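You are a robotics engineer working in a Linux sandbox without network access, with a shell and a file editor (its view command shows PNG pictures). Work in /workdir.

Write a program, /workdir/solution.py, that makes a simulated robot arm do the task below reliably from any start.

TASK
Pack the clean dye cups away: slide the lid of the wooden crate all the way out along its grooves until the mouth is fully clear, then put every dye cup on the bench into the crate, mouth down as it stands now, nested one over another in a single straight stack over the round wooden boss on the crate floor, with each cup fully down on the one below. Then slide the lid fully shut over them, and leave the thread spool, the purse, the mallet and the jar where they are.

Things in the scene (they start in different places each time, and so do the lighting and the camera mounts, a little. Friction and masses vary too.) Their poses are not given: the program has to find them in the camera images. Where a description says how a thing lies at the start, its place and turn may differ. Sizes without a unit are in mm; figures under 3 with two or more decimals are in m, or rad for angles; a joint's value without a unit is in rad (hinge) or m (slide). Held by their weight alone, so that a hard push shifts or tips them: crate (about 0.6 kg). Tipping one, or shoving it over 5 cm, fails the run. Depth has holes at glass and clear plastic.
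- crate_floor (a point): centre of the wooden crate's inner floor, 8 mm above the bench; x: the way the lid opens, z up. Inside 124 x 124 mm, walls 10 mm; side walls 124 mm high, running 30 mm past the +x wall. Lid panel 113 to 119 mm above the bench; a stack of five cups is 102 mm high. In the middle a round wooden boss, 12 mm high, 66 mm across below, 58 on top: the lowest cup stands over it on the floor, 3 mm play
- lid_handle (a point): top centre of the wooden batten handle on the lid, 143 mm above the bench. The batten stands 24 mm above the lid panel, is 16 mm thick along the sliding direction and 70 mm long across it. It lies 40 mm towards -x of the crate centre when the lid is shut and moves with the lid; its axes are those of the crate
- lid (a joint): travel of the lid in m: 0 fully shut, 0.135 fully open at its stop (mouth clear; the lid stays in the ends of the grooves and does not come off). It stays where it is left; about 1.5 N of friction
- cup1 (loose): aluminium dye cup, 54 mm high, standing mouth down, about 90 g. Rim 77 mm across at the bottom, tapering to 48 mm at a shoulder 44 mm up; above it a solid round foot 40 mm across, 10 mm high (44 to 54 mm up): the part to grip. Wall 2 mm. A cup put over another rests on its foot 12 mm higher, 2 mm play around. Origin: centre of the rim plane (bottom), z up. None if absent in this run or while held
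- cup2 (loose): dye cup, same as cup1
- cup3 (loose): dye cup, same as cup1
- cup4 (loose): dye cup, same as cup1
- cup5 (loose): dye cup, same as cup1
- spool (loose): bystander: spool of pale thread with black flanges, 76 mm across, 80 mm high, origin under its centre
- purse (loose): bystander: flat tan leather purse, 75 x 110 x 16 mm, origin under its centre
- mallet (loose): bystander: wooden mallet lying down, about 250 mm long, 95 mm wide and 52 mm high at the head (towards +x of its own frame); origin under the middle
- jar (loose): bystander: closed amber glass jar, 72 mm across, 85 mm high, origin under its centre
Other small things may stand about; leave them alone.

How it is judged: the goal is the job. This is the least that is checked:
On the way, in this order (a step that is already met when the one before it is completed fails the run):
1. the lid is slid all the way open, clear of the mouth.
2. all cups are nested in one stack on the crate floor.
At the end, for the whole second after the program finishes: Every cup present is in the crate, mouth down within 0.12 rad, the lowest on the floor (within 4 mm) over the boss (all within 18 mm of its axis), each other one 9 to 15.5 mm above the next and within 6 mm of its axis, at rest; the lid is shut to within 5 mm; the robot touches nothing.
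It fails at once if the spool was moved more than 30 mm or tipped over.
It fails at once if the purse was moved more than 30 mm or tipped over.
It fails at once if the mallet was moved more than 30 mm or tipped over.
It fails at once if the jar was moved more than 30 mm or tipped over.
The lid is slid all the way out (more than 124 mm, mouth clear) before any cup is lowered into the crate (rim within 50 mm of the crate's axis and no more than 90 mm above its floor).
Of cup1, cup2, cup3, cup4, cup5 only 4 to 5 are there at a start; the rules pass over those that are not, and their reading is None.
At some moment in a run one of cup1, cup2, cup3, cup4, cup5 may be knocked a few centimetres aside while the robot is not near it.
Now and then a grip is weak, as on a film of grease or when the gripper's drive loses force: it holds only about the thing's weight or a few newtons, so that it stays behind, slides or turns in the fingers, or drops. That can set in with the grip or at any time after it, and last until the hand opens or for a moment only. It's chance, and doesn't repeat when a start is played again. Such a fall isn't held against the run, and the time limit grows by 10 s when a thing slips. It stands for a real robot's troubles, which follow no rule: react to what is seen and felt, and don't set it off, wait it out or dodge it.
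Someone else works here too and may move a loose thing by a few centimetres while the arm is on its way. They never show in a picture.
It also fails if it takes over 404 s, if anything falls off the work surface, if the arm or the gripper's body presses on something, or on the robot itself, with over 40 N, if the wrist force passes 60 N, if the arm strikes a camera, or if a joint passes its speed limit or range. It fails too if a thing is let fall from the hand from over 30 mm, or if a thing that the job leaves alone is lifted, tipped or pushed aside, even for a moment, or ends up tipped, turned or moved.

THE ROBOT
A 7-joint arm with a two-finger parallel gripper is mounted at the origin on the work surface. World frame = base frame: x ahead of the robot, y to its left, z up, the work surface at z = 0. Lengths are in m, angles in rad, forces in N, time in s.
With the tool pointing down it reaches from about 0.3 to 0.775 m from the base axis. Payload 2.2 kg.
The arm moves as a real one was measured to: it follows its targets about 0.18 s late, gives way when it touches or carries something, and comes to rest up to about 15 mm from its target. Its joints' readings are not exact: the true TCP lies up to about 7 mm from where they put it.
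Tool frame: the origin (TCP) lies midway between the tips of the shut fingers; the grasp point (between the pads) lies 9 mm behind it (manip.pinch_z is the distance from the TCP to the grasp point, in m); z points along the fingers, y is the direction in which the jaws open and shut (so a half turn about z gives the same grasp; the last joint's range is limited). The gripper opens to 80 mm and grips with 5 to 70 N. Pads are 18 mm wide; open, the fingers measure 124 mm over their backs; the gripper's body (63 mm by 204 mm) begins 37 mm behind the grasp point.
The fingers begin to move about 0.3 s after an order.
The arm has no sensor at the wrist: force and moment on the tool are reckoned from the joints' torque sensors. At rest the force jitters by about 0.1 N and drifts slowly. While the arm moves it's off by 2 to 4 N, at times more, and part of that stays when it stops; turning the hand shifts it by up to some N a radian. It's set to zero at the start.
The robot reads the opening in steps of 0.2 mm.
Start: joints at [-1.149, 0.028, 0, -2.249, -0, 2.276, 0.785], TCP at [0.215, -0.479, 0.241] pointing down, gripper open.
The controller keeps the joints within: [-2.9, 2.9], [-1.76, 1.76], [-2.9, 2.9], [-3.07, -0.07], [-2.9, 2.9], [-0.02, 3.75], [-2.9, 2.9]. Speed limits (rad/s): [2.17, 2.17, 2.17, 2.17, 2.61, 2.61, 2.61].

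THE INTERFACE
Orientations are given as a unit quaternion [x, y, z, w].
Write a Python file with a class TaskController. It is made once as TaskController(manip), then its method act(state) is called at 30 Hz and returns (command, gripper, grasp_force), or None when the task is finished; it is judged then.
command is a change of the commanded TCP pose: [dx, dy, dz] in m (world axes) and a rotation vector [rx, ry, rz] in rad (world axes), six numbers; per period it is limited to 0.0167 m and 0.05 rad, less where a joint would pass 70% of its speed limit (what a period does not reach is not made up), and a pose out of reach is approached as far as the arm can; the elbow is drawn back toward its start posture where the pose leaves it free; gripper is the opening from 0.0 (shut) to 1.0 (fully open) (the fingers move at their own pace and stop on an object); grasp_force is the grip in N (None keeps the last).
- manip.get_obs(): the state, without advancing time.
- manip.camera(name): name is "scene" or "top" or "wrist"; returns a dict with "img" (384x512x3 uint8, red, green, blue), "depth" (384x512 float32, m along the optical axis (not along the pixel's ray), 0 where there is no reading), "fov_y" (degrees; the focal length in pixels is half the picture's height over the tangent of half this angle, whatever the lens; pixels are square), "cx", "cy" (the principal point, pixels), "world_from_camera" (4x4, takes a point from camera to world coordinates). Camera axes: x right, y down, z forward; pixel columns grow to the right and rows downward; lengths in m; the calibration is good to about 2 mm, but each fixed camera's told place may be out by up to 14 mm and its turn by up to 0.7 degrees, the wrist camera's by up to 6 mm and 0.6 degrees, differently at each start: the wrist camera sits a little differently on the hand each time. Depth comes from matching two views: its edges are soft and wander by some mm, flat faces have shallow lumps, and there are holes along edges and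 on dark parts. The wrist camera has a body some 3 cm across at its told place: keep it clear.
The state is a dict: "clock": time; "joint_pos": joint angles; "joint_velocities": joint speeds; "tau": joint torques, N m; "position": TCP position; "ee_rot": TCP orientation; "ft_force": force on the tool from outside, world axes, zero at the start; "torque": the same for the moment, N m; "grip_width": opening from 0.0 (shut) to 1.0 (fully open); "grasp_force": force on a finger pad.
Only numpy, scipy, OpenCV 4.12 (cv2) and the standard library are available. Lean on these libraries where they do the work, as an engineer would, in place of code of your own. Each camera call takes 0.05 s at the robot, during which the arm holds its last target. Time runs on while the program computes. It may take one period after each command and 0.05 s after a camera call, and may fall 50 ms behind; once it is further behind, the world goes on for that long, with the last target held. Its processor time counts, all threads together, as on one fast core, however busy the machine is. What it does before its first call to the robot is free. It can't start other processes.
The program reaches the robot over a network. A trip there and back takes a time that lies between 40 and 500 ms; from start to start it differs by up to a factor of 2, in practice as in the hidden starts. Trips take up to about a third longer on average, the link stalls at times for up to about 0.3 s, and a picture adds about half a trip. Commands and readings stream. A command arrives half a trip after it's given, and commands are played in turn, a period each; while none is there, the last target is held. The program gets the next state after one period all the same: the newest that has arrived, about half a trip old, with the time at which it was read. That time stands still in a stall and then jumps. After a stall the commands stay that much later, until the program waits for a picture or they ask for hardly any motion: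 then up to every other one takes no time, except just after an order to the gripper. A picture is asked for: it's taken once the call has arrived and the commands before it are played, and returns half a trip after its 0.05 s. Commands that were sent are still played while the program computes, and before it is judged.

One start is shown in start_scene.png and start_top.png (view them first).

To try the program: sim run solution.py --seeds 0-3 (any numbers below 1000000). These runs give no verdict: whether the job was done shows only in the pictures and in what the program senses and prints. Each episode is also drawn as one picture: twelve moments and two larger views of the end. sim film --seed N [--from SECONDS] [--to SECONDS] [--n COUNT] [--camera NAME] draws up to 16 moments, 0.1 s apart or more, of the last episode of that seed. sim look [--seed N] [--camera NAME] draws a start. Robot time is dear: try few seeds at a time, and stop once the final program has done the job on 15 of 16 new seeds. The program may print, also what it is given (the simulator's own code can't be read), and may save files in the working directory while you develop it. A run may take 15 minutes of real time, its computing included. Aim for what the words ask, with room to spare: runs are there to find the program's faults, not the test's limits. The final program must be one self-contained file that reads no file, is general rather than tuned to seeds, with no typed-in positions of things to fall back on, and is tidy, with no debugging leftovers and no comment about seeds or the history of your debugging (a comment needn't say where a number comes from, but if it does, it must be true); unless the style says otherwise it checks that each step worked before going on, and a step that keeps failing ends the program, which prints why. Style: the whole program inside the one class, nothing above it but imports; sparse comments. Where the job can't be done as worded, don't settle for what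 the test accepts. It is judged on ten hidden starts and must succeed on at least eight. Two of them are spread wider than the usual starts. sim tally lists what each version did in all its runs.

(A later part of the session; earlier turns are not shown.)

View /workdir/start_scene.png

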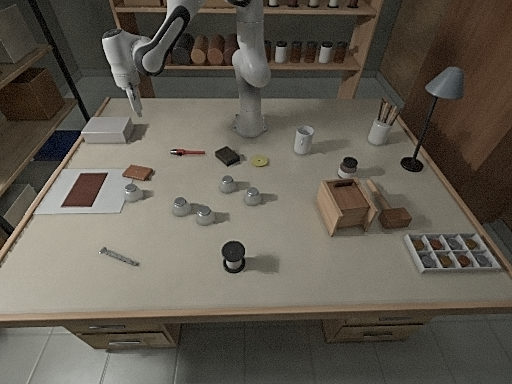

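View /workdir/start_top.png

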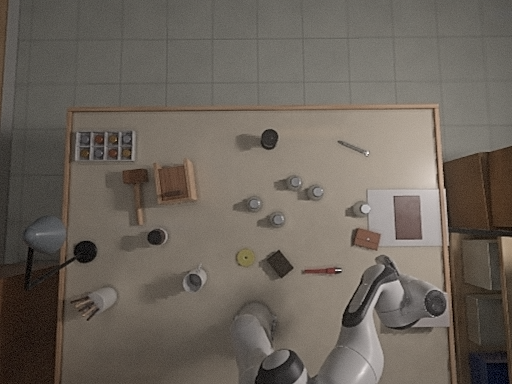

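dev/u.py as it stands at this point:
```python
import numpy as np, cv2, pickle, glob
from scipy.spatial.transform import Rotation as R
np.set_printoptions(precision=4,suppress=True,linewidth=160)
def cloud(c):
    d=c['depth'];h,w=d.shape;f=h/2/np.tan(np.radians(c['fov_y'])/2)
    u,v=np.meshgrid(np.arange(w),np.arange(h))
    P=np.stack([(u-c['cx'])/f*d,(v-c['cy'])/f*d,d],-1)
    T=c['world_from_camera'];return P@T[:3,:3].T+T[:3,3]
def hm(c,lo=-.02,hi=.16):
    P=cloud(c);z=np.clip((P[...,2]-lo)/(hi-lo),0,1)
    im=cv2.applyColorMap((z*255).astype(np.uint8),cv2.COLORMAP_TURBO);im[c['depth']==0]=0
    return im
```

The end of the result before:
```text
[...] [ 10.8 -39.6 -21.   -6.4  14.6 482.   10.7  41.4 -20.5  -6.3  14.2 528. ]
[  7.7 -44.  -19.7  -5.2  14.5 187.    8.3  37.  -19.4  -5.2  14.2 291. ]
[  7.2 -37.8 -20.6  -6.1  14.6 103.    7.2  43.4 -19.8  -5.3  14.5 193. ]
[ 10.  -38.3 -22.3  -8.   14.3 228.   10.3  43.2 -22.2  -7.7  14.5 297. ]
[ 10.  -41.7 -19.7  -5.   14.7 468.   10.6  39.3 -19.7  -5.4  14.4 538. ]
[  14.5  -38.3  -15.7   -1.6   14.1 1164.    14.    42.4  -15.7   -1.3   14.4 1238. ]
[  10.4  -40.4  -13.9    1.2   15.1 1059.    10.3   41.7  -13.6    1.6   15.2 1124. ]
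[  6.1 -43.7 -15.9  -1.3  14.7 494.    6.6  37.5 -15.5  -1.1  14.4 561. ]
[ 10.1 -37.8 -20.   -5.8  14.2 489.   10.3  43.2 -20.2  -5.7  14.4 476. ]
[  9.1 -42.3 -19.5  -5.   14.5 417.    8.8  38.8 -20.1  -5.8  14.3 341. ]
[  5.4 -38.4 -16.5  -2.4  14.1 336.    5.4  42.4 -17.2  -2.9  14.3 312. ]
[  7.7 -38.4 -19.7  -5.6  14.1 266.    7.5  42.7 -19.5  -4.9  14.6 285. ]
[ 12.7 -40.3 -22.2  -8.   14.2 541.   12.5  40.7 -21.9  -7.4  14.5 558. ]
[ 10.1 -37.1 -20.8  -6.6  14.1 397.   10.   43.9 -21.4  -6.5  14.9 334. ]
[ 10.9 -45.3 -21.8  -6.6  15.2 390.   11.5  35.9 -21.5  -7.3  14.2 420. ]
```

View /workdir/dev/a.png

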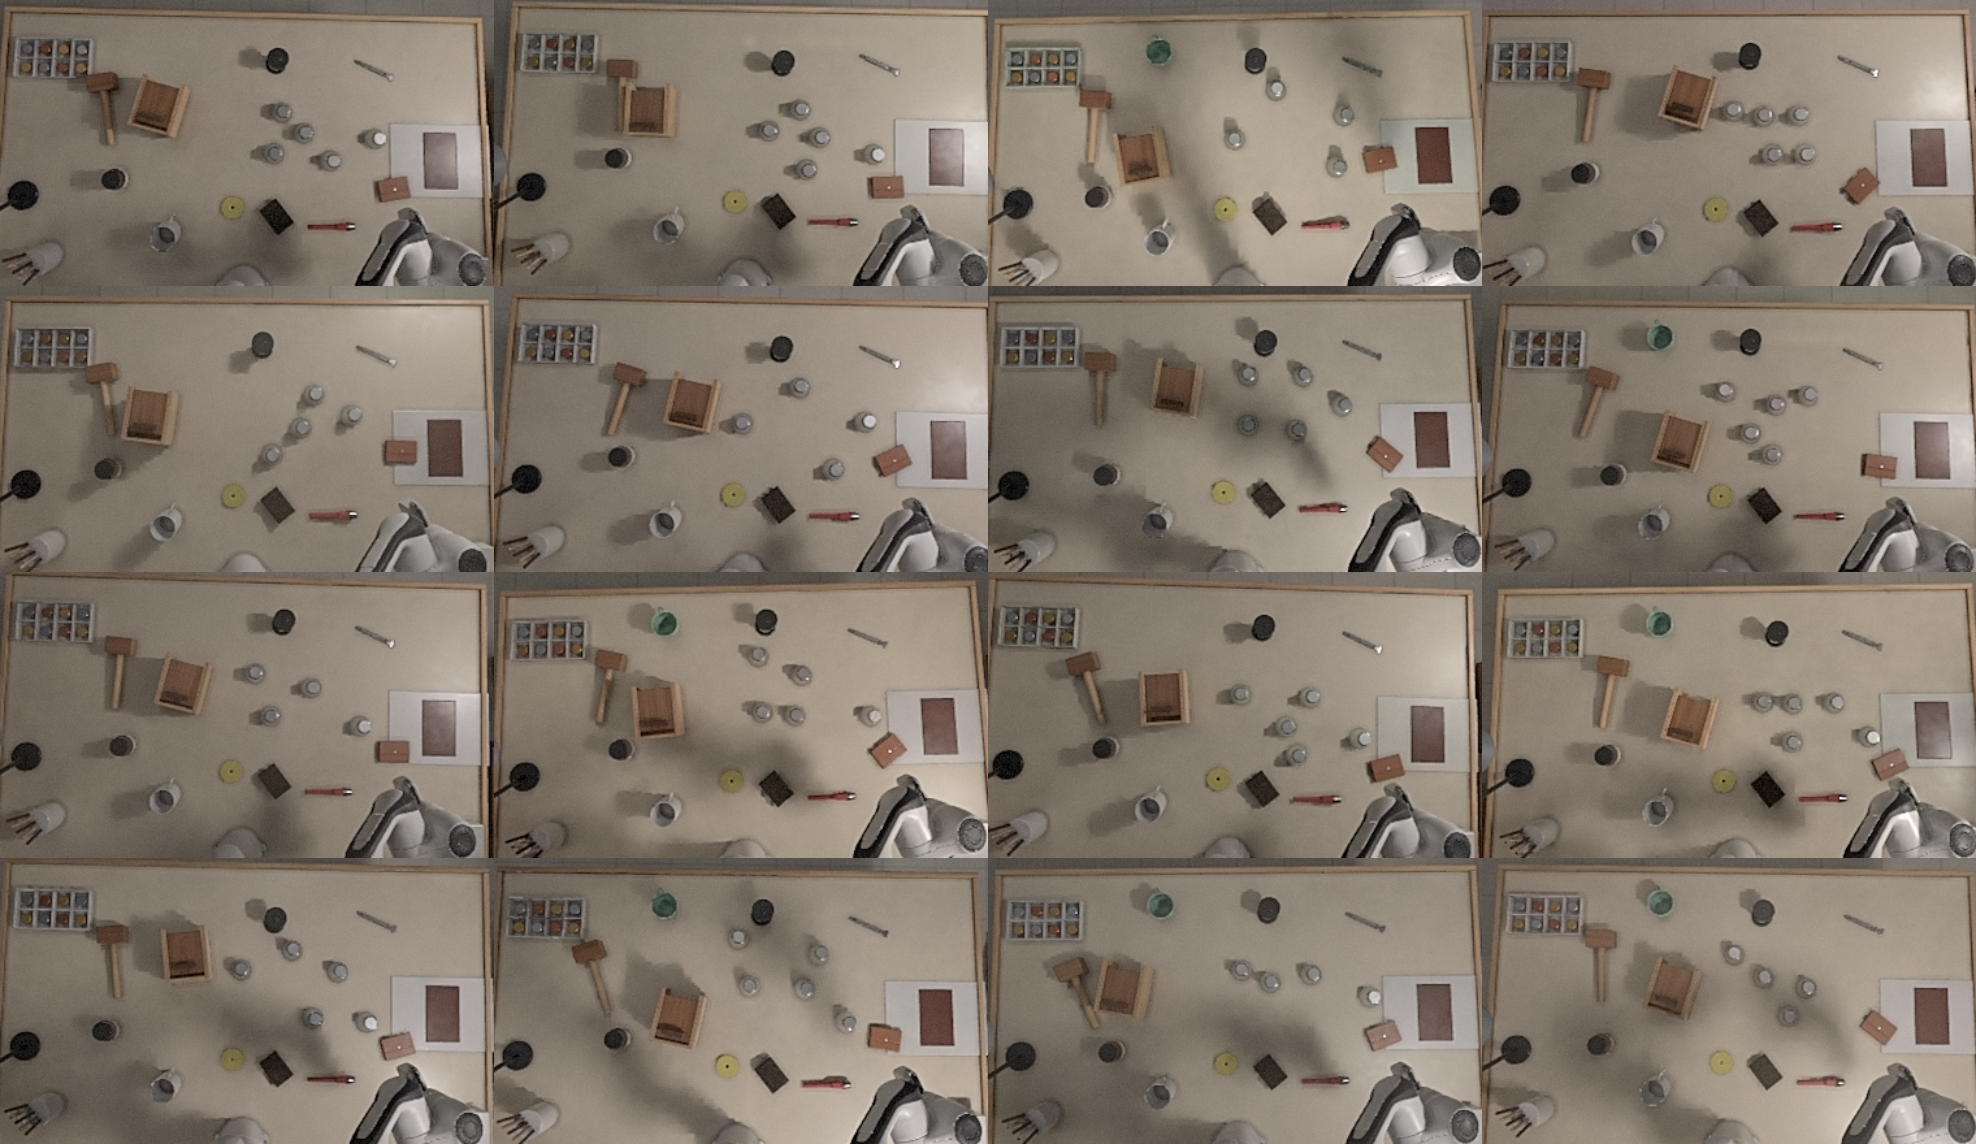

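```bash
cd /workdir; cat > solution.py <<'E'
import cv2
import numpy as np
from scipy import ndimage
from scipy.optimize import least_squares
from scipy.spatial.transform import Rotation


class TaskController:
    """Opens the crate, nests the dye cups over its boss and shuts the lid.

    The job is a generator that yields one motion command per period. Poses are
    levelled: each wide wrist view fixes the bench as the plane z = 0.
    """

    class Failure(Exception):
        pass

    RATE = 30
    JAW_SPAN = 0.08
    PAD_FACE = 0.009       # tool x of the pad side that the wrist camera sees
    PAD_OUTLINE = -0.0040  # tool z at which that side ends in the depth picture
    BODY_RISE = 0.046      # from the fingertips up to the gripper's body

    CUP_HEIGHT = 0.054
    CUP_PITCH = 0.012
    CUP_PROFILE = np.array([[0.0385, 0], [0.024, 0.044], [0.020, 0.044], [0.020, 0.054], [0, 0.054]])
    MAX_CUPS = 5

    FLOOR = 0.008
    WALL_TOP = 0.124
    LID_TRAVEL = 0.135
    HANDLE_X = -0.040
    HANDLE_HALF = 0.008
    # Boxes as (low corner, high corner) in the crate's frame; the last two slide.
    CRATE_BOXES = np.array([
        [[-72, -72, 0], [-62, 72, 124]], [[62, -72, 0], [72, 72, 112]],
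        [[-72, -72, 0], [102, -62, 124]], [[-72, 62, 0], [102, 72, 124]],
        [[-72, -72, 120], [102, -56, 124]], [[-72, 56, 120], [102, 72, 124]],
        [[-62, -61, 113], [72, 61, 119]], [[-48, -35, 119], [-32, 35, 143]]]) / 1000
    # Gripper body and wrist camera above the fingertips, with all that is over them.
    HAND_BOXES = np.array([[[-32, -104, 46], [32, 104, 300]], [[0, -22, 70], [101, 22, 300]]]) / 1000

    CARRY_Z = 0.20
    VIEW_Z = 0.26
    PUSH_Z = 0.131

    def __init__(self, manip):
        self.manip = manip
        self.rng = np.random.default_rng(0)
        self.opening = 1.0
        self.grip_force = 30.0
        self.holding = False
        self.lean = Rotation.identity()
        self.rise = 0.0
        self.job = self.run()

    def act(self, state):
        self.state = state
        try:
            return next(self.job), self.opening, self.grip_force
        except StopIteration:
            return None
        except self.Failure as why:
            print(f"Giving up: {why}")
            return None

    # ---- the job ----

    def run(self):
        self.command = self.reading()
        self.park = self.reading()
        self.calibrate_wrist_camera()
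        bench = self.survey()
        self.crate = self.find_crate(bench)
        cups = self.find_cups(bench)
        print(f"Found the crate and {len(cups)} cups")
        self.obstacles = bench[(bench[:, 2] > 0.07) & (bench[:, 2] < 0.2)]
        self.stacked = 0
        self.stack_offset = np.zeros(2)

        yield from self.slide_lid(self.LID_TRAVEL)
        total, misses = len(cups), 0
        while self.stacked < self.MAX_CUPS:
            if not cups:
                cups = yield from self.find_cups_again()
                if not cups:
                    break
            cups.sort(key=lambda cup: np.linalg.norm(cup[:2] - self.crate[:2]))
            before = self.stacked
            if (yield from self.pick(cups.pop(0))):
                yield from self.place()
                yield from self.check_stack()
            if self.stacked == before:
                misses += 1
                if misses > 4:
                    raise self.Failure("cups keep failing to reach the stack")
                cups = []
        if self.stacked < total:
            raise self.Failure(f"only {self.stacked} of {total} cups are stacked and no other stands in view")
        yield from self.slide_lid(0.0)
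        print(f"Done: {self.stacked} cups packed")

    def find_cups_again(self):
        yield from self.climb(self.VIEW_Z)
        yield from self.glide(*self.park)
        yield from self.rest()
        return self.find_cups(self.survey())

    def slide_lid(self, goal):
        """Pushes the handle with the side of the shut fingers, which cannot lift or twist the crate."""
        way = 1 if goal > 0 else -1
        self.opening = 0.0
        for attempt in range(5):
            yield from self.view_crate()
            travel = self.crate[4]
            print(f"Lid at {travel * 1000:.1f} mm")
            if way * (goal - travel) < (0.002 if attempt < 3 else 0.003):
                return
            if attempt < 4:
                yield from self.push_handle(travel, goal, way)
        raise self.Failure("the lid does not slide to its stop")

    def push_handle(self, travel, goal, way):
        far = np.linalg.norm(self.on_crate(0.12, 0)[:2])
        pitch = np.clip((far - 0.72) / 0.2, 0, 0.35)  # leaning outward gains reach
        turn = self.hand(self.crate[3], pitch)
        edge = self.PAD_FACE / np.cos(pitch)
        if way > 0:
            contact = self.HANDLE_X - self.HANDLE_HALF - edge + self.PAD_FACE * np.sin(pitch) * np.tan(pitch)
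        else:
            contact = self.HANDLE_X + self.HANDLE_HALF + edge + 0.012 * np.tan(pitch)
        z = self.PUSH_Z + self.crate[2]
        start = contact + travel - way * 0.012
        yield from self.glide(self.on_crate(start, z + 0.03), turn)
        yield from self.settle(self.on_crate(start, z + 0.03), turn, 0.003)
        yield from self.settle(self.on_crate(start, z), turn, 0.002)
        if way * (goal - travel) > 0.02:
            yield from self.settle(self.on_crate(contact + goal - way * 0.012, z), turn, 1.0, speed=0.07)
        axis = way * self.on_crate(1, 0) - way * self.on_crate(0, 0)
        end = self.on_crate(contact + goal, z)
        for _ in range(5):
            yield from self.settle(end, turn, 1.0, speed=0.03)
            if (end - self.pose()[0]) @ axis < 0.0007:
                break
        yield from self.shift(-0.008 * axis, speed=0.05)
        yield from self.shift([0, 0, 0.04], speed=0.15)

    def view_crate(self):
        for _ in range(3):
            yield from self.climb(self.CARRY_Z - 0.03)
            target = self.on_crate(0.035, self.VIEW_Z)
            yield from self.glide(target, self.hand(self.crate[3]))
            yield from self.rest()
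            points = self.look(level=True)
            crate, share = self.refit_crate(points, find_lid=True)
            if share > 0.7:
                self.crate = crate
                return points
        raise self.Failure("the crate is not seen where it was")

    def pick(self, cup):
        # The hand cannot enter the crate, so the lowest cups are held by the very top of the foot.
        depth = 0.0055 if self.stacked < 2 else 0.008
        self.opening = 0.064 / self.JAW_SPAN
        for _ in range(4):
            yaw = self.clear_yaw(cup)
            turn = self.hand(yaw)
            yield from self.climb(0.17)
            yield from self.glide(np.r_[cup[:2], 0.18], turn)
            yield from self.rest()
            seen = self.nearest_cup(self.look(level=True), cup)
            if seen is None:
                print("No cup where one was expected")
                return False
            cup = seen
            if self.clearance(cup, yaw) < min(self.clearance(cup, self.clear_yaw(cup)), 0.02) - 0.005:
                continue
            above = cup[:3] + [0, 0, self.CUP_HEIGHT + 0.018]
            yield from self.settle(above, turn, 0.006, speed=0.2)
            seen = self.nearest_cup(self.look(), cup)
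            if seen is None or np.linalg.norm(seen[:2] - cup[:2]) > 0.015:
                continue
            cup = seen
            grasp = cup[:3] + [0, 0, self.CUP_HEIGHT - depth]
            yield from self.settle(grasp + [0, 0, 0.005], turn, 0.004, speed=0.06)
            yield from self.settle(grasp, turn, [0.0025, 0.0025, 0.0008], speed=0.03)
            yield from self.move_fingers(0.0)
            if abs(self.width() - 0.040) < 0.003:
                self.holding = True
                self.origin = cup[:3], turn
                return True
            print(f"Bad grip, {self.width() * 1000:.1f} mm wide")
            yield from self.move_fingers(0.064)
        return False

    def place(self):
        turn = self.hand(self.crate[3])
        yield from self.shift([0, 0, self.CARRY_Z - self.pose()[0][2]], speed=0.25)
        yield from self.glide(self.on_crate(0, self.CARRY_Z), turn, speed=0.3)
        yield from self.rest()
        for stage in range(3):
            if self.lost():
                break
            points = self.look(level=stage == 0)
            rim, tilt = self.held_cup(points)
            crate, share = self.refit_crate(points)
            if share > 0.7:
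                self.crate = crate
            elif stage == 0:
                raise self.Failure("the crate is not seen under the cup")
            seat = np.r_[self.crate[:2] + self.stack_offset,
                         self.crate[2] + self.FLOOR + self.CUP_PITCH * self.stacked]
            target = seat - turn.apply(rim) + [0, 0, 0.001]
            target[2] = max(target[2], self.crate[2] + self.WALL_TOP - self.BODY_RISE + 0.0015)
            if stage == 0:
                yield from self.settle(np.r_[target[:2], 0.185], turn, 0.005)
                yield from self.settle(target + [0, 0, 0.035], turn, 1.0, speed=0.15)
            elif stage == 1:
                yield from self.settle(target + [0, 0, 0.008], turn, [0.002, 0.002, 0.004], speed=0.06)
                yield from self.settle(target, turn, [0.002, 0.002, 0.001], speed=0.03, tries=3)
        if self.lost():
            print("The cup slipped from the fingers")
        self.holding = False
        yield from self.move_fingers(0.050)

    def check_stack(self):
        yield from self.climb(self.CARRY_Z)
        yield from self.rest()
        points = self.look(level=True)
        crate, share = self.refit_crate(points)
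        if share > 0.7:
            self.crate = crate
        top = self.stack_top(points)
        if top is None:
            return
        level = (top[2] - self.crate[2] - self.FLOOR) / self.CUP_PITCH
        if abs(level - round(level)) > 0.25 or np.hypot(*top[3:]) > 0.08 or round(level) > self.stacked:
            raise self.Failure("a cup is not seated on the stack")
        self.stacked = round(level) + 1
        self.stack_offset = 0.7 * (top[:2] - self.crate[:2])
        print(f"{self.stacked} stacked")

    def clearance(self, cup, yaw):
        lid = np.array([self.on_crate(x, 0.125, y) for x in np.arange(-0.07, 0.21, 0.01) for y in (-0.07, 0.07)])
        points = np.vstack([self.obstacles, lid]) - np.r_[cup[:2], 0.046]
        points = points[np.hypot(points[:, 0], points[:, 1]) < 0.25]
        local = Rotation.from_euler("z", -yaw).apply(points)
        return self.box_distance(local, self.HAND_BOXES).min(initial=1.0)

    def clear_yaw(self, cup):
        bearing = np.arctan2(cup[1], cup[0])
        yaws = bearing + np.linspace(-1.8, 1.8, 37)
        return max(yaws, key=lambda yaw: min(self.clearance(cup, yaw), 0.035) - 0.003 * abs(yaw - self.crate[3]))

    # ---- motion ----

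    def reading(self):
        return np.array(self.state["position"]), Rotation.from_quat(self.state["ee_rot"])

    def pose(self):
        position, turn = self.reading()
        return position + [0, 0, self.rise], self.lean * turn

    def width(self):
        return self.state["grip_width"] * self.JAW_SPAN

    def lost(self):
        return self.holding and self.width() < 0.03

    @staticmethod
    def hand(yaw, pitch=0.0):
        return Rotation.from_euler("xyz", [np.pi, -pitch, yaw])

    def on_crate(self, x, z, y=0.0):
        c, s = np.cos(self.crate[3]), np.sin(self.crate[3])
        return np.array([self.crate[0] + c * x - s * y, self.crate[1] + s * x + c * y, z])

    def shift(self, step, twist=(0, 0, 0), speed=0.35):
        step, twist = np.asarray(step, float), np.asarray(twist, float)
        seconds = max(1.5 * np.linalg.norm(step) / speed, 1.5 * np.linalg.norm(twist),
                      np.sqrt(6 * np.linalg.norm(step) / 1.2), 0.1)
        t = np.linspace(0, 1, int(np.ceil(seconds * self.RATE)) + 1)
        for share in np.diff(t * t * (3 - 2 * t)):
            position, turn = self.command
            self.command = position + share * step, Rotation.from_rotvec(share * twist) * turn
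            yield share * np.r_[step, twist]

    def glide(self, position, turn, speed=0.35):
        twist = (self.lean.inv() * turn * self.command[1].inv()).as_rotvec()
        yield from self.shift(position - [0, 0, self.rise] - self.command[0], twist, speed)

    def climb(self, z):
        step = z - self.rise - self.command[0][2]
        if step > 0.015:
            yield from self.shift([0, 0, step], speed=0.25)

    def rest(self):
        """Waits until the commands under way have been played and the arm stands still."""
        start, trail = self.state["clock"], []
        for tick in range(3 * self.RATE):
            yield np.zeros(6)
            now, position = self.state["clock"], self.reading()[0]
            trail.append((now, position))
            older = [p for t, p in trail if t <= now - 0.15]
            if tick >= 20 and now - start >= 0.7 and np.linalg.norm(position - older[-1]) < 0.0004:
                return

    def settle(self, position, turn, tolerance, speed=0.1, tries=5):
        """Moves by the error that is left, again and again, since friction stops the arm short."""
        for attempt in range(tries):
            here, facing = self.pose()
            step, twist = position - here, (turn * facing.inv()).as_rotvec()
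            if attempt and np.all(np.abs(step) < tolerance):
                return
            yield from self.shift(step, 0.7 * twist, speed)
            yield from self.rest()

    def move_fingers(self, width):
        self.opening = width / self.JAW_SPAN
        start, trail = self.state["clock"], []
        for _ in range(3 * self.RATE):
            yield np.zeros(6)
            now = self.state["clock"]
            trail.append((now, self.width()))
            older = [w for t, w in trail if t <= now - 0.2]
            if now - start > 1.1 and older and abs(older[-1] - self.width()) < 0.0003:
                return

    # ---- cameras ----

    @staticmethod
    def unproject(picture):
        """Returns the points in camera axes, and which of them are neither holes nor on a depth edge."""
        depth = picture["depth"]
        rows, columns = np.indices(depth.shape)
        focal = depth.shape[0] / 2 / np.tan(np.radians(picture["fov_y"]) / 2)
        points = np.dstack([(columns - picture["cx"]) / focal, (rows - picture["cy"]) / focal,
                            np.ones(depth.shape)]) * depth[..., None]
        kernel = np.ones((3, 3), np.uint8)
        spread = cv2.dilate(depth, kernel) - cv2.erode(np.where(depth > 0, depth, np.float32(9)), kernel)
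        return points, (depth > 0) & (spread < 0.002 + 8 * depth / focal)

    @staticmethod
    def transform(matrix, points):
        return points @ matrix[:3, :3].T + matrix[:3, 3]

    def sample(self, points, count):
        return points if len(points) <= count else points[self.rng.choice(len(points), count, replace=False)]

    def calibrate_wrist_camera(self):
        """Corrects the camera's place on the hand from where it sees the open fingertips."""
        picture = self.manip.camera("wrist")
        position, turn = self.reading()
        tool = np.eye(4)
        tool[:3, :3], tool[:3, 3] = turn.as_matrix(), position
        self.mount = np.linalg.inv(tool) @ picture["world_from_camera"]
        eye = self.mount[:3, 3]
        grid = self.transform(self.mount, self.unproject(picture)[0])
        near = (picture["depth"] > 0) & (picture["depth"] < 0.15)
        columns = np.flatnonzero(near.sum(0) > 20)
        outline = grid[near.argmax(0)[columns], columns]
        pads = []
        for side in (-1, 1):
            x, y, z = grid[near & (side * grid[..., 1] > 0)].T
            face = np.median(x[(z > -0.015) & (z < -0.006)])
            inner = np.median(y[(x < face - 0.003) & (x > face - 0.012) & (z > -0.014) & (z < 0)
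                                & (np.abs(y) < np.percentile(np.abs(y), 2) + 0.003)])
            rays = outline[np.abs(outline[:, 1] - inner - side * 0.007) < 0.004] - eye
            pads.append([face, inner, np.median(eye[2] + rays[:, 2] * (face - eye[0]) / rays[:, 0])])
        self.mount_error = np.mean(pads, 0) - [self.PAD_FACE, 0, self.PAD_OUTLINE]
        if not np.abs(self.mount_error).max() < 0.012:
            raise self.Failure("the fingertips are not seen by the wrist camera")

    def fit_bench(self, points, slack):
        """Returns the turn that levels the bench and a point on it, or None if too little of it is seen."""
        low = self.sample(points[np.abs(points[:, 2]) < 0.03], 3000)
        if len(low) < 1500:
            return None
        basis = np.c_[low[:, :2] - low[:, :2].mean(0), np.ones(len(low))]
        trios = self.rng.integers(len(low), size=(100, 3))
        planes = (np.linalg.pinv(basis[trios]) @ low[trios, 2:])[..., 0]
        plane = planes[(np.abs(basis @ planes.T - low[:, 2:]) < slack).sum(0).argmax()]
        for _ in range(3):
            flat = np.abs(basis @ plane - low[:, 2]) < slack
            plane = np.linalg.lstsq(basis[flat], low[flat, 2], rcond=None)[0]
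        if np.hypot(*plane[:2]) > 0.06:
            return None
        return Rotation.from_rotvec([-plane[1], plane[0], 0]), low[flat].mean(0)

    def survey(self):
        picture = self.manip.camera("top")
        grid, _ = self.unproject(picture)
        points = self.transform(picture["world_from_camera"], grid[picture["depth"] > 0])
        reach = np.hypot(points[:, 0], points[:, 1])
        points = points[(points[:, 0] > 0.1) & (reach > 0.22) & (reach < 0.92)]
        bench = self.fit_bench(points, 0.004)
        if bench is None:
            raise self.Failure("the bench is not seen from above")
        lean, spot = bench
        points[:, 2] = lean.apply(points - spot)[:, 2]
        return points[(points[:, 2] > 0.012) & (points[:, 2] < 0.2)]

    def look(self, level=False):
        """Returns the levelled points that the wrist camera sees above the bench, without the fingers."""
        picture = self.manip.camera("wrist")
        self.state = self.manip.get_obs()
        grid, good = self.unproject(picture)
        local = self.transform(self.mount, grid[::2, ::2][good[::2, ::2]]) - self.mount_error
        local = local[local[:, 2] > 0.002]
        tool = picture["world_from_camera"] @ np.linalg.inv(self.mount)
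        points, tip = self.transform(tool, local), tool[:3, 3]
        if level:
            outside = self.box_distance(self.to_crate(points, self.crate), np.array([[[-.09, -.09, -1], [.11, .09, 1]]]))
            bench = self.fit_bench(points[outside > 0], 0.0012)
            if bench is not None:
                self.lean, spot = bench
                self.rise = self.lean.apply(tip - spot)[2] - tip[2]
        points = self.lean.apply(points - tip) + tip + [0, 0, self.rise]
        return points[points[:, 2] > 0.005]

    # ---- shapes ----

    @staticmethod
    def box_distance(points, boxes):
        gap = np.abs(points[:, None] - boxes.mean(1)) - (boxes[:, 1] - boxes[:, 0]) / 2
        return (np.linalg.norm(np.maximum(gap, 0), axis=2) + np.minimum(gap.max(2), 0)).min(1)

    @staticmethod
    def to_crate(points, crate):
        c, s = np.cos(crate[3]), np.sin(crate[3])
        return (points - crate[:3]) @ np.array([[c, -s, 0], [s, c, 0], [0, 0, 1]])

    def crate_distance(self, crate, points):
        """A crate is (x, y, z, yaw, lid travel)."""
        boxes = self.CRATE_BOXES.copy()
        boxes[-2:, :, 0] += crate[4]
        return self.box_distance(self.to_crate(points, crate), boxes)

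    def cup_distance(self, cup, points):
        """A cup is the centre of its rim and the x and y slope of its axis."""
        axis = np.r_[cup[3:], 1] / np.sqrt(1 + cup[3:] @ cup[3:])
        along = (points - cup[:3]) @ axis
        flat = np.c_[np.linalg.norm(points - cup[:3] - along[:, None] * axis, axis=1), along]
        edges = np.diff(self.CUP_PROFILE, axis=0)
        offset = flat[:, None] - self.CUP_PROFILE[:-1]
        share = np.clip((offset * edges).sum(2) / (edges ** 2).sum(1), 0, 1)
        return np.linalg.norm(offset - share[..., None] * edges, axis=2).min(1)

    def fit(self, distance, guess, points, scales, free=5, count=900):
        """Fits the first parameters of a shape; returns it with the share of the points that lie on it."""
        shape, points = np.array(guess, float), self.sample(points, count)
        if len(points) < 30:
            return shape, 0.0
        for scale in scales:
            shape[:free] = least_squares(
                lambda x: distance(np.r_[x, shape[free:]], points), shape[:free], loss="cauchy", f_scale=scale,
                x_scale="jac", max_nfev=15, ftol=1e-4).x
        return shape, np.mean(np.abs(distance(shape, points)) < 2 * scales[-1])

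    @staticmethod
    def clusters(points, cell):
        if len(points) == 0:
            return []
        index = tuple(((points[:, :2] - points[:, :2].min(0)) / cell).astype(int).T)
        filled = np.zeros([i.max() + 1 for i in index], bool)
        filled[index] = True
        labels, count = ndimage.label(filled, np.ones((3, 3)))
        return [points[labels[index] == k + 1] for k in range(count)]

    def find_crate(self, bench):
        fits = []
        for top in self.clusters(bench[(bench[:, 2] > 0.108) & (bench[:, 2] < 0.15)], 0.008):
            centre, size, angle = cv2.minAreaRect(top[:, :2].astype(np.float32))
            if len(top) < 300 or min(size) < 0.11 or max(size) > 0.26:
                continue
            for yaw in np.radians(angle) + np.arange(4) * np.pi / 2:
                guess = [centre[0] - 0.014 * np.cos(yaw), centre[1] - 0.014 * np.sin(yaw), 0, yaw, 0.008]
                crate, share = self.fit(self.crate_distance, guess, top, [0.004], count=1200)
                if share > 0.8:
                    fits.append((np.mean(self.crate_distance(crate, top) ** 2), crate))
        if not fits:
            raise self.Failure("no crate is seen on the bench")
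        crate = min(fits, key=lambda fit: fit[0])[1]
        crate[2:4] = 0, (crate[3] + np.pi) % (2 * np.pi) - np.pi
        return crate

    def refit_crate(self, points, find_lid=False):
        if self.holding:
            points = points[~self.in_hand(points)]
        crate = self.crate.copy()
        for margin, scale in ((0.04, 0.005), (0.008, 0.001)):
            local = self.to_crate(points, crate)
            near = self.box_distance(local, np.array([[[-0.072, -0.072, 0], [0.21, 0.072, 0.143]]])) < margin
            stack = (np.hypot(local[:, 0], local[:, 1]) < 0.052) & (local[:, 2] < 0.114)
            near &= ~stack & (local[:, 2] > 0.09)
            handle = local[near & (local[:, 2] > 0.135) & (np.abs(local[:, 1]) < 0.035)]
            if find_lid and len(handle) > 20:
                crate[4] = np.median(handle[:, 0]) - self.HANDLE_X
            crate, share = self.fit(self.crate_distance, crate, points[near], [scale], 4 + find_lid, 2000)
        return crate, share

    def find_cups(self, points, noise=0.003):
        cups = []
        outside = self.box_distance(self.to_crate(points, self.crate), np.array([[[-.078, -.078, -1], [.08, .078, 1]]]))
        points = points[outside > 0]
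        for foot in self.clusters(points[(points[:, 2] > 0.044) & (points[:, 2] < 0.07)], 0.006):
            centre = foot[:, :2].mean(0)
            if len(foot) < 25 or np.ptp(foot[:, :2], axis=0).max() > 0.07:
                continue
            body = points[np.linalg.norm(points[:, :2] - centre, axis=1) < 0.038]
            cup, share = self.fit(self.cup_distance, np.r_[centre, 0, 0, 0], body, [0.004, noise], 3, 600)
            if share > 0.8 and abs(cup[2]) < 0.007:
                cups.append(cup)
        return cups

    def nearest_cup(self, points, expected):
        points = points[np.linalg.norm(points[:, :2] - expected[:2], axis=1) < 0.12]
        return min(self.find_cups(points, 0.001), key=lambda cup: np.linalg.norm(cup[:2] - expected[:2]), default=None)

    def in_hand(self, points):
        offset = points - self.pose()[0]
        return (np.hypot(offset[:, 0], offset[:, 1]) < 0.048) & (offset[:, 2] > -0.056)

    def held_cup(self, points):
        """Returns the centre of the held cup's rim in tool axes, and the cup's tilt."""
        tip, turn = self.pose()
        cup, share = self.fit(self.cup_distance, np.r_[tip - [0, 0, 0.048], 0, 0], points[self.in_hand(points)],
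                              [0.004, 0.001])
        return turn.inv().apply(cup[:3] - tip), np.hypot(*cup[3:]) if share > 0.7 else np.inf

    def stack_top(self, points):
        """Returns the uppermost cup in the crate, or None if the crate is empty."""
        local = self.to_crate(points, self.crate)
        inside = points[(np.abs(local[:, :2]).max(1) < 0.053) & (local[:, 2] > 0.026)]
        if len(inside) < 150:
            return None
        height = np.percentile(inside[:, 2], 92)
        centre = inside[inside[:, 2] > height - 0.004, :2].mean(0)
        cup, share = self.fit(self.cup_distance, np.r_[centre, height - self.CUP_HEIGHT, 0, 0],
                              inside[inside[:, 2] > height - 0.05], [0.004, 0.001])
        if share < 0.7:
            raise self.Failure("what lies in the crate is not a cup standing mouth down")
        return cup
E
cat > dev/off1.py <<'E'
import sys,time;sys.path.insert(0,'..')
from u import *
from solution import TaskController as T
class M:
    def camera(s,n): return s.d[n]
    def get_obs(s): return s.d['st']
for f in sorted(glob.glob('../data/cap*')):
    m=M();m.d=pickle.load(open(f,'rb'));t=T(m);t.state=m.d['st'];t0=time.time()
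    t.calibrate_wrist_camera();b=t.survey()
    of=t.fit;L=[]
    def fit(*a,**k):
        r=of(*a,**k);L.append((a[0].__name__,r[1],np.sqrt(np.mean(a[0](r[0],a[2])**2))*1000,r[0][2]*1000));return r
    t.fit=fit
    t.crate=t.find_crate(b);cups=t.find_cups(b);t.obstacles=b[b[:,2]>.07]
    print(t.mount_error*1000,t.crate,len(cups),round(time.time()-t0,2),np.array([l[2] for l in L if l[0][1]=='r']).round(2))
    print('     ',[(round(float(l[1]),2),round(float(l[3]))) for l in L if l[0][1]=='u'],[(round(float(t.clear_yaw(c)),1),round(t.clearance(c,t.clear_yaw(c))*1000)) for c in cups])
log,pics=pickle.load(open('../data/ex1.pkl','rb'))
m.d=pickle.load(open(sorted(glob.glob('../data/cap*'))[0],'rb'));t=T(m);t.state=m.d['st'];t.calibrate_wrist_camera();t.crate=t.find_crate(t.survey())
for c in pics[1:]:
    m.d=dict(wrist=c,st=c['st']);t0=time.time();P=t.look(True)
    print(t.lean.as_rotvec(),t.rise, t.nearest_cup(P,np.array([.45,-.3])) if c['n']=='cup' else t.refit_crate(P,True),time.time()-t0)
E
cd dev; OMP_NUM_THREADS=1 python3 off1.py
```

```text
[-3.4741  1.1473  0.471 ] [ 0.6012  0.2917  0.     -0.2783  0.0164] 5 0.27 [4.28 4.76 4.26 2.07]
      [(0.55, 60), (0.29, 36), (1.0, -2), (0.98, -1), (0.99, -2), (0.98, 0), (1.0, -2)] [(-0.3, 130), (-0.3, 1000), (-0.3, 164), (-0.3, 159), (-0.3, 66)]
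[ 1.3413  0.8799 -1.9969] [ 0.5643  0.32    0.     -0.0047 -0.0008] 5 0.28 [4.06 4.42 4.05 1.97]
      [(0.52, 56), (0.99, 1), (1.0, -1), (0.99, -1), (0.98, -1), (0.99, -1)] [(-0.0, 1000), (-0.0, 140), (0.0, 1000), (0.0, 112), (-0.0, 55)]
[-1.2674 -3.5182 -1.2545] [ 0.4381  0.3292  0.      0.1694 -0.0008] 4 0.28 [1.97 4.37 4.94 4.32]
      [(0.55, 58), (0.99, 0), (0.99, 0), (0.96, -2), (0.99, -1)] [(0.2, 111), (0.1, 132), (0.1, 1000), (0.1, 36)]
[-2.0894  2.8174 -1.5892] [ 0.6374  0.1304  0.     -0.3031  0.0143] 5 0.27 [4.81 5.45 4.39 1.95]
      [(0.54, 57), (0.99, -2), (1.0, 0), (0.99, 1), (0.98, -3), (0.98, -1)] [(-0.3, 1000), (-0.3, 1000), (-0.3, 128), (-0.3, 83), (-1.7, 40)]
[ 0.6436  2.4308 -3.5923] [ 0.5125  0.3098  0.     -0.1224  0.023 ] 4 0.29 [4.36 4.87 4.54 2.1 ]
      [(0.69, 17), (0.48, 57), (0.99, 0), (0.99, 0), (0.99, -1), (1.0, -2)] [(-0.2, 1000), (-0.1, 1000), (-0.1, 1000), (-0.1, 118)]
[ 0.8845 -1.2062 -1.233 ] [ 0.5587  0.1806  0.     -0.1854  0.0044] 4 0.29 [4.28 4.91 4.22 1.99]
      [(0.54, 55), (1.0, 1), (0.99, -1), (0.99, 0), (0.99, -1)] [(-0.2, 77), (-1.5, 43), (-0.2, 1000), (-0.2, 50)]
[4.8824 2.0186 2.6827] [ 0.6099  0.1883  0.     -0.1786 -0.0015] 5 0.28 [4.08 4.32 4.1  2.04]
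      [(0.56, 56), (0.99, -1), (0.99, 0), (0.99, -1), (0.98, 0), (0.99, 1)] [(-0.1, 1000), (-0.2, 76), (-0.2, 1000), (-0.2, 42), (0.0, 36)]
[-1.262   0.6938  8.7151] [ 0.4302  0.1794  0.     -0.2666  0.0164] 5 0.29 [4.29 4.73 4.79 2.  ]
      [(0.54, 55), (0.99, -1), (0.99, -2), (0.99, 0), (0.99, -1), (1.0, -2)] [(-0.2, 128), (-0.2, 41), (-0.3, 105), (-0.3, 141), (-1.2, 0)]
[-2.8721 -3.0981  2.4978] [ 0.5487  0.2097  0.     -0.2163  0.0128] 4 0.26 [4.02 4.32 3.74 2.08]
      [(0.71, 16), (0.57, 56), (0.99, -2), (1.0, 0), (0.99, -1), (1.0, -1)] [(-0.3, 1000), (-0.2, 135), (-0.2, 131), (-0.3, 49)]
[ 0.7606  2.7319 -1.6327] [0.5169 0.2812 0.     0.0479 0.0104] 5 0.27 [2.03 4.24 4.98 4.42]
      [(0.74, 15), (0.98, 0), (0.99, -1), (0.99, -1), (0.99, 1), (1.0, 2)] [(0.0, 164), (0.0, 1000), (0.1, 1000), (0.1, 102), (0.3, 33)]
[-0.4072 -1.7355 -1.351 ] [0.5297 0.2116 0.     0.114  0.013 ] 5 0.28 [1.97 4.31 4.92 4.63]
      [(0.53, 56), (1.0, 1), (0.99, -2), (0.98, 3), (0.99, -1), (0.99, 0)] [(0.1, 159), (0.2, 106), (0.1, 1000), (0.1, 1000), (0.1, 79)]
[-3.7555  1.9789  1.395 ] [ 0.4555  0.15    0.     -0.2923  0.0041] 5 0.26 [4.43 4.82 4.21 2.  ]
      [(0.52, 56), (0.99, -2), (0.99, -1), (0.98, 0), (1.0, -3), (0.98, 0)] [(-0.3, 1000), (-0.3, 109), (-0.3, 125), (-0.3, 1000), (-0.3, 49)]
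[-1.7148  2.1357 -1.0857] [0.6039 0.202  0.     0.1449 0.0122] 5 0.26 [2.06 4.36 5.22 4.38]
      [(0.74, 17), (0.99, 0), (0.98, -2), (1.0, 0), (0.99, -1), (1.0, -2)] [(0.2, 140), (0.2, 1000), (0.1, 1000), (-1.2, 42), (0.2, 35)]
[ 3.0429  0.1822 -3.5655] [ 0.4193  0.2116  0.     -0.2179  0.0109] 5 0.29 [4.52 4.93 5.03 2.04]
      [(0.45, 58), (1.0, -1), (0.99, -2), (1.0, 0), (0.99, 0), (0.97, -1)] [(-0.2, 91), (-0.2, 1000), (-0.3, 33), (-0.2, 106), (-0.2, 35)]
[ 0.667   3.3944 -2.2853] [ 0.5299  0.3881  0.     -0.1708 -0.0024] 4 0.3 [4.02 4.61 4.07 1.98]
      [(0.79, 16), (0.47, 58), (0.26, 35), (0.99, 1), (0.99, -1), (1.0, 0), (0.99, -1)] [(-0.1, 178), (-0.2, 121), (-0.2, 145), (-0.2, 96)]
[ 1.9855 -4.8173 -3.2922] [ 0.5077  0.2121  0.     -0.2883  0.0046] 4 0.26 [4.32 4.79 4.36 2.  ]
      [(0.51, 58), (1.0, 0), (1.0, 0), (1.0, -1), (1.0, 1)] [(-0.3, 1000), (-0.2, 1000), (-0.3, 97), (-1.4, 40)]
[0.0258 0.004  0.    ] -0.003941280822099241 [ 0.4354 -0.311   0.0005  0.      0.    ] 0.029070615768432617
[0.0236 0.0059 0.    ] -0.0036664592427183007 [ 0.4527 -0.3193  0.0004  0.      0.    ] 0.02897024154663086
[0.0224 0.007  0.    ] -0.0036206354120703887 [ 0.4529 -0.3191  0.0004  0.      0.    ] 0.0321965217590332
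[0.0223 0.0067 0.    ] -0.00362465374121973 [ 0.4529 -0.3191  0.0005  0.      0.    ] 0.032848358154296875
[0.0154 0.0231 0.    ] -0.004758923126007897 (array([ 0.5993,  0.2885, -0.0002, -0.2668,  0.0118]), np.float64(0.9945)) 0.09337091445922852
[0.0143 0.0222 0.    ] -0.004572434098096184 (array([ 0.5994,  0.2895, -0.0001, -0.2573,  0.0121]), np.float64(0.9985)) 0.09326386451721191
[0.0119 0.0218 0.    ] -0.004337141731100974 (array([ 0.5992,  0.2904, -0.0002, -0.2584,  0.012 ]), np.float64(0.998)) 0.08769774436950684
```

```bash
cd /workdir; python3 - <<'E'
s=open('solution.py').read()
a=s.index("        pads = []\n");b=s.index("        if not np.abs(self.mount_error)")
s=s[:a]+'''        self.mount_error = np.zeros(3)
        for _ in range(3):
            pads = []
            for side in (-1, 1):
                x, y, z = (grid[near & (side * grid[..., 1] > 0)] - [0, 0, self.mount_error[2]]).T
                band = (z > -0.013) & (z < -0.006)
                face = np.percentile(x[band], 70)
                inner = np.median(y[band & (x < face - 0.003) & (np.abs(y) < np.percentile(np.abs(y), 2) + 0.003)])
                face = np.median(x[band & (np.abs(y - inner - side * 0.007) < 0.004) & (x > face - 0.003)])
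                rays = outline[np.abs(outline[:, 1] - inner - side * 0.007) < 0.004] - eye
                pads.append([face, inner, np.median(eye[2] + rays[:, 2] * (face - eye[0]) / rays[:, 0])])
            self.mount_error = np.mean(pads, 0) - [self.PAD_FACE, 0, self.PAD_OUTLINE]
'''+s[b:]
open('solution.py','w').write(s)
E
cat > dev/wrap.py <<'E'

import pickle, time
Base = TaskController
class Spy:
    def __init__(s, m, o): s.m=m; s.o=o
    def get_obs(s): return s.m.get_obs()
    def camera(s, n):
        c=s.m.camera(n); s.o.pics.append(dict(c,n=n,st=s.m.get_obs(),holding=s.o.holding,crate=getattr(s.o,'crate',np.zeros(5)).copy(),lean=s.o.lean,rise=s.o.rise)); return c
class Logged(Base):
    def __init__(s, m):
        s.pics=[]; s.log=[]; Base.__init__(s, Spy(m, s)); s.name='data/run_%d.pkl'%(time.time_ns()//1000%10**10)
    def say(s,*a):
        np.set_printoptions(precision=1,suppress=True,linewidth=200); print('  [%.1f]'%s.state['clock'],*a)
    def act(s, st):
        try: r=Base.act(s, st)
        except Exception:
            import traceback; print(traceback.format_exc()); r=None
        s.log.append((st,s.command[0],s.opening,s.rise))
        if r is None:
            print(s.name); pickle.dump((s.log,s.pics),open(s.name,'wb'))
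        return r
    def settle(s,p,t,tol,**k):
        t0=s.state['clock']; yield from Base.settle(s,p,t,tol,**k)
        if VERB: s.say('settle %.1fs'%(s.state['clock']-t0),p*1000,'err',(s.pose()[0]-p)*1000,(s.pose()[1]*t.inv()).as_rotvec()*1000,'F',s.state['ft_force'])
    def held_cup(s,P):
        r=Base.held_cup(s,P); s.say('held',r[0]*1000,round(r[1],3),'w',round(s.width()*1000,1),round(s.state['grasp_force'],1)); return r
    def refit_crate(s,P,**k):
        r=Base.refit_crate(s,P,**k)
        if VERB: s.say('crate',r[0]*1000,round(r[1],2))
        return r
    def stack_top(s,P):
        r=Base.stack_top(s,P); s.say('top',None if r is None else (r-np.r_[s.crate[:3],0,0])*1000); return r
VERB=1
E
cat > dev/probe.py <<'E'
class TaskController(Logged):
    def probe(s,x,z0,z1):
        t=s.hand(s.crate[3])
        yield from s.glide(s.on_crate(x,.17),t)
        yield from s.settle(s.on_crate(x,.17),t,.003)
        yield from s.settle(s.on_crate(x,z0),t,.002)
        f0=s.state['ft_force'][2]
        for i in range(14):
            yield from s.shift([0,0,-.0015]); yield from s.rest()
            s.say('z %.2f cmd %.1f'%(s.pose()[0][2]*1000,(s.command[0][2]+s.rise)*1000),s.state['ft_force'][2]-f0)
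            if s.state['ft_force'][2]-f0>6: break
        s.refit_crate(s.look())
        yield from s.climb(.2)
    def run(s):
        s.command=s.reading(); s.calibrate_wrist_camera(); s.say(s.mount_error*1000)
        s.crate=s.find_crate(s.survey()); s.opening=0
        yield from s.view_crate()
        yield from s.probe(0.02,.124,0)
        yield from s.slide_lid(.135)
        s.opening=.55
        yield from s.probe(0,.083,0)
E
cat solution.py dev/wrap.py dev/probe.py > dev/r.py; (cd dev; python3 off1.py | cut -c1-30 | grep '^\[' | head -16); sim run dev/r.py --seeds 2,7
```

```text
[-3.1665  1.1482  0.0989] [ 0.
[ 1.8401  0.9779 -2.6243] [ 0.
[-0.9202 -3.4839 -1.6788] [ 0.
[-1.7047  2.8575 -2.0525] [ 0.
[ 1.3282  2.4812 -4.4301] [ 0.
[ 1.3221 -1.2315 -1.7847] [ 0.
[5.3406 1.9935 2.0423] [ 0.609
[2.0712 0.6442 4.1737] [ 0.430
[-2.5917 -3.1737  2.1483] [ 0.
[ 1.2439  2.7301 -2.2379] [0.5
[-0.0377 -1.8138 -1.8076] [0.5
[-3.5594  1.9909  1.1567] [ 0.
[-1.3565  2.1352 -1.5218] [0.6
[ 3.728   0.2411 -4.4332] [ 0.
[ 1.2166  3.3455 -2.9675] [ 0.
[ 2.6596 -4.8158 -4.1356] [ 0.
seed 2: ran (65.15 s, 0.59 s of it while the program computed)
  peaks (forces smoothed over 0.04 s; joint_speed as a share of its limit): {'wrist_N': 15.43, 'joint_speed': 0.37}; upsets: ['cup5 knocked at 46.1 s']
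  printed:
      [0.0] [-3.2  1.2  0.3]
      [7.3] crate [ 599.   289.4   -0.1 -265.4   12.2] 1.0
      [12.7] settle 4.6s [618.3 284.2 170. ] err [-2.7 -1.4 -0.5] [-1.5 -1.9  0.1] F [ 0.  -0.5 -1.3]
      [15.9] settle 3.2s [618.3 284.2 124. ] err [-0.7 -0.3 -0.4] [-0.6  1.9 -0.2] F [-1.1  1.8  0.2]
      [16.7] z 122.47 cmd 119.9 0.2636007883604109
      [17.6] z 120.94 cmd 118.4 -1.0911573631674767
      [18.5] z 119.47 cmd 116.9 1.161629719662322
      [19.3] z 118.31 cmd 115.4 0.5116479913177978
      [20.1] z 118.28 cmd 113.9 0.44340609603621794
      [20.9] z 118.24 cmd 112.4 0.9977796917199437
      [21.8] z 118.21 cmd 110.9 1.8152866548924214
      [22.6] z 118.18 cmd 109.4 2.5702736394550545
      [23.4] z 118.14 cmd 107.9 3.8200615938911326
      [24.2] z 118.10 cmd 106.4 5.0469169761852175
      [25.1] z 118.07 cmd 104.9 6.006154444044014
      [25.7] crate [ 615.1  286.8   -3.6 -262.9   12.2] 1.0
      [28.3] crate [ 599.1  289.3   -0.1 -262.3   16.5] 1.0
    Lid at 16.5 mm
      [35.8] settle 6.6s [548.5 302.8 160.9] err [-2.1 -0.8  2.1] [-0.9 -5.5 -1.5] F [ 1.4  1.  -0.6]
      [37.3] settle 1.5s [548.5 302.8 130.9] err [-0.8 -0.5 -0.3] [-10.6  11.8   2.3] F [0.9 2.2 0.2]
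      [40.6] settle 3.3s [663.  272.1 130.9] err [-2.1 -0.3  2.2] [-2.9 -2.6 -4.6] F [-2.5  0.3  0.2]
      [42.1] settle 1.5s [674.6 269.  130.9] err [-0.4  0.4  0.7] [-1.8  0.1 -1.7] F [-4.2  0.5  1.1]
      [44.9] crate [ 599.1  288.9   -0.2 -258.3  135.3] 0.99
    Lid at 135.3 mm
      [50.6] settle 4.9s [599.1 288.9 170. ] err [-0.9 -1.   1.1] [ 0.8 -4.5  1.1] F [ 0.3  1.6 -0.2]
      [53.7] settle 3.0s [599.1 288.9  83. ] err [-0.7 -0.2  1.3] [-1.5  5.2  2.7] F [-0.4  1.9 -2.2]
      [54.5] z 83.17 cmd 80.0 1.015368048685103
      [55.4] z 81.63 cmd 78.5 2.6116018547201842
      [56.3] z 80.15 cmd 77.0 2.3276251379642643
      [57.1] z 78.65 cmd 75.5 1.551680472243734
      [58.0] z 77.29 cmd 74.0 3.1765993620072543
      [58.8] z 77.20 cmd 72.5 4.096239552424871
      [59.6] z 77.09 cmd 71.0 4.7996268177725465
      [60.5] z 76.99 cmd 69.5 5.583420924234947
      [61.3] z 76.90 cmd 68.0 5.74824043561117
      [62.1] z 76.80 cmd 66.5 6.543565786486148
      [62.7] crate [ 599.1  288.9   -0.2 -258.3  135.3] 0.0
    data/run_6416897423.pkl
seed 7: ran (86.46 s, 1.02 s of it while the program computed)
  peaks (forces smoothed over 0.04 s; joint_speed as a share of its limit): {'wrist_N': 23.75, 'joint_speed': 0.28}; upsets: ['cup3 knocked at 26.1 s']
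  printed:
      [0.0] [ 1.4 -1.3 -1.7]
      [6.8] crate [ 563.9  180.2    0.2 -183.2    5.8] 1.0
      [12.6] settle 4.9s [583.6 176.5 170. ] err [-0.6  0.1  1.3] [ -5.8  -2.7 -16.7] F [-3.8  2.  -0.1]
      [16.9] settle 4.4s [583.6 176.5 124. ] err [-1.8 -0.5 -0.1] [ 0.4 -0.5 -0.3] F [-1.9  1.3 -0.5]
      [17.8] z 122.63 cmd 120.1 0.00446297156086406
      [18.7] z 121.10 cmd 118.6 0.5958532845975351
      [19.6] z 119.62 cmd 117.1 -0.42809611352891497
      [20.5] z 119.26 cmd 115.6 0.9966153445802809
      [21.3] z 119.25 cmd 114.1 1.4031027809048795
      [22.1] z 119.22 cmd 112.6 2.143774314869511
      [23.0] z 119.19 cmd 111.1 3.020996712561789
      [23.8] z 119.15 cmd 109.6 2.823173957934279
      [24.6] z 119.12 cmd 108.1 3.1149574564362523
      [25.5] z 119.10 cmd 106.6 5.6908000151800815
      [26.3] z 119.07 cmd 105.1 6.10038928581505
      [26.9] crate [ 577.4  178.8   -1.9 -176.9    5.8] 1.0
      [29.6] crate [ 563.9  180.     0.2 -180.3   13.1] 1.0
    Lid at 13.1 mm
      [36.0] settle 5.5s [508.9 190.  161.2] err [-0.7 -1.6  2. ] [-3.9 -8.8 -7.6] F [-3.4  1.2 -1. ]
      [39.2] settle 3.2s [508.9 190.  131.2] err [-0.1 -0.7 -0.3] [-3.7 -0.1  0.9] F [-1.2  2.3  0.8]
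      [42.6] settle 3.4s [628.9 168.1 131.2] err [-1.4  1.   0.6] [ 0.7 -8.5 -1.5] F [-6.4 -0.4  0.8]
      [44.3] settle 1.6s [640.7 166.  131.2] err [0.4 0.4 0.6] [-1.4 -3.8 -1. ] F [-3.9  1.6  1.4]
      [47.4] crate [ 568.   180.5    0.2 -178.6  131.2] 1.0
    Lid at 131.2 mm
      [54.7] settle 6.4s [629.2 169.4 161.2] err [-0.8  2.2 -0.9] [ 0.7 -1.9 -0.8] F [-4.3  1.1  0.6]
      [59.8] settle 5.1s [629.2 169.4 131.2] err [ 0.3  0.2 -0.3] [ 0.6 -2.3 -3.3] F [-1.9  1.9  1.2]
      [61.3] settle 1.6s [644.7 166.6 131.2] err [ 2.1  0.4 -0.9] [  3.5 -15.4  -3. ] F [-3.4 -0.3 -0.9]
      [64.4] crate [ 576.5  181.3    0.2 -176.7  133.8] 1.0
    Lid at 133.8 mm
      [70.3] settle 5.0s [576.5 181.3 170. ] err [-0.6  0.3  0.1] [  1.5  -4.9 -21.4] F [-3.1  2.  -0.3]
      [73.4] settle 3.1s [576.5 181.3  83. ] err [ 0.1 -0.   1.1] [-1.1  4.2 -4.2] F [-2.9  2.7 -0.1]
      [74.2] z 83.21 cmd 79.9 -0.1518079505732076
      [75.1] z 81.58 cmd 78.4 0.5053949849908175
      [76.0] z 80.11 cmd 76.9 1.4575450117651538
      [76.9] z 78.60 cmd 75.4 1.8602574132291352
      [77.7] z 78.22 cmd 73.9 2.7153605895559045
      [78.5] z 78.15 cmd 72.4 3.402982935745595
      [79.3] z 78.07 cmd 70.9 3.552243596162228
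      [80.1] z 78.00 cmd 69.4 4.58598329386128
      [80.9] z 77.92 cmd 67.9 4.8254381475198995
      [81.8] z 77.86 cmd 66.4 5.276290155136424
      [82.6] z 77.79 cmd 64.9 5.329122913118252
      [83.4] z 77.72 cmd 63.4 6.4218625223705645
      [84.0] crate [ 576.5  181.3    0.2 -176.7  133.8] 0.0
    data/run_6416844325.pkl
seed 2 drawn, picture: /workdir/pics/film_19_2.png
seed 7 drawn, picture: /workdir/pics/film_19_7.png
2 run
```

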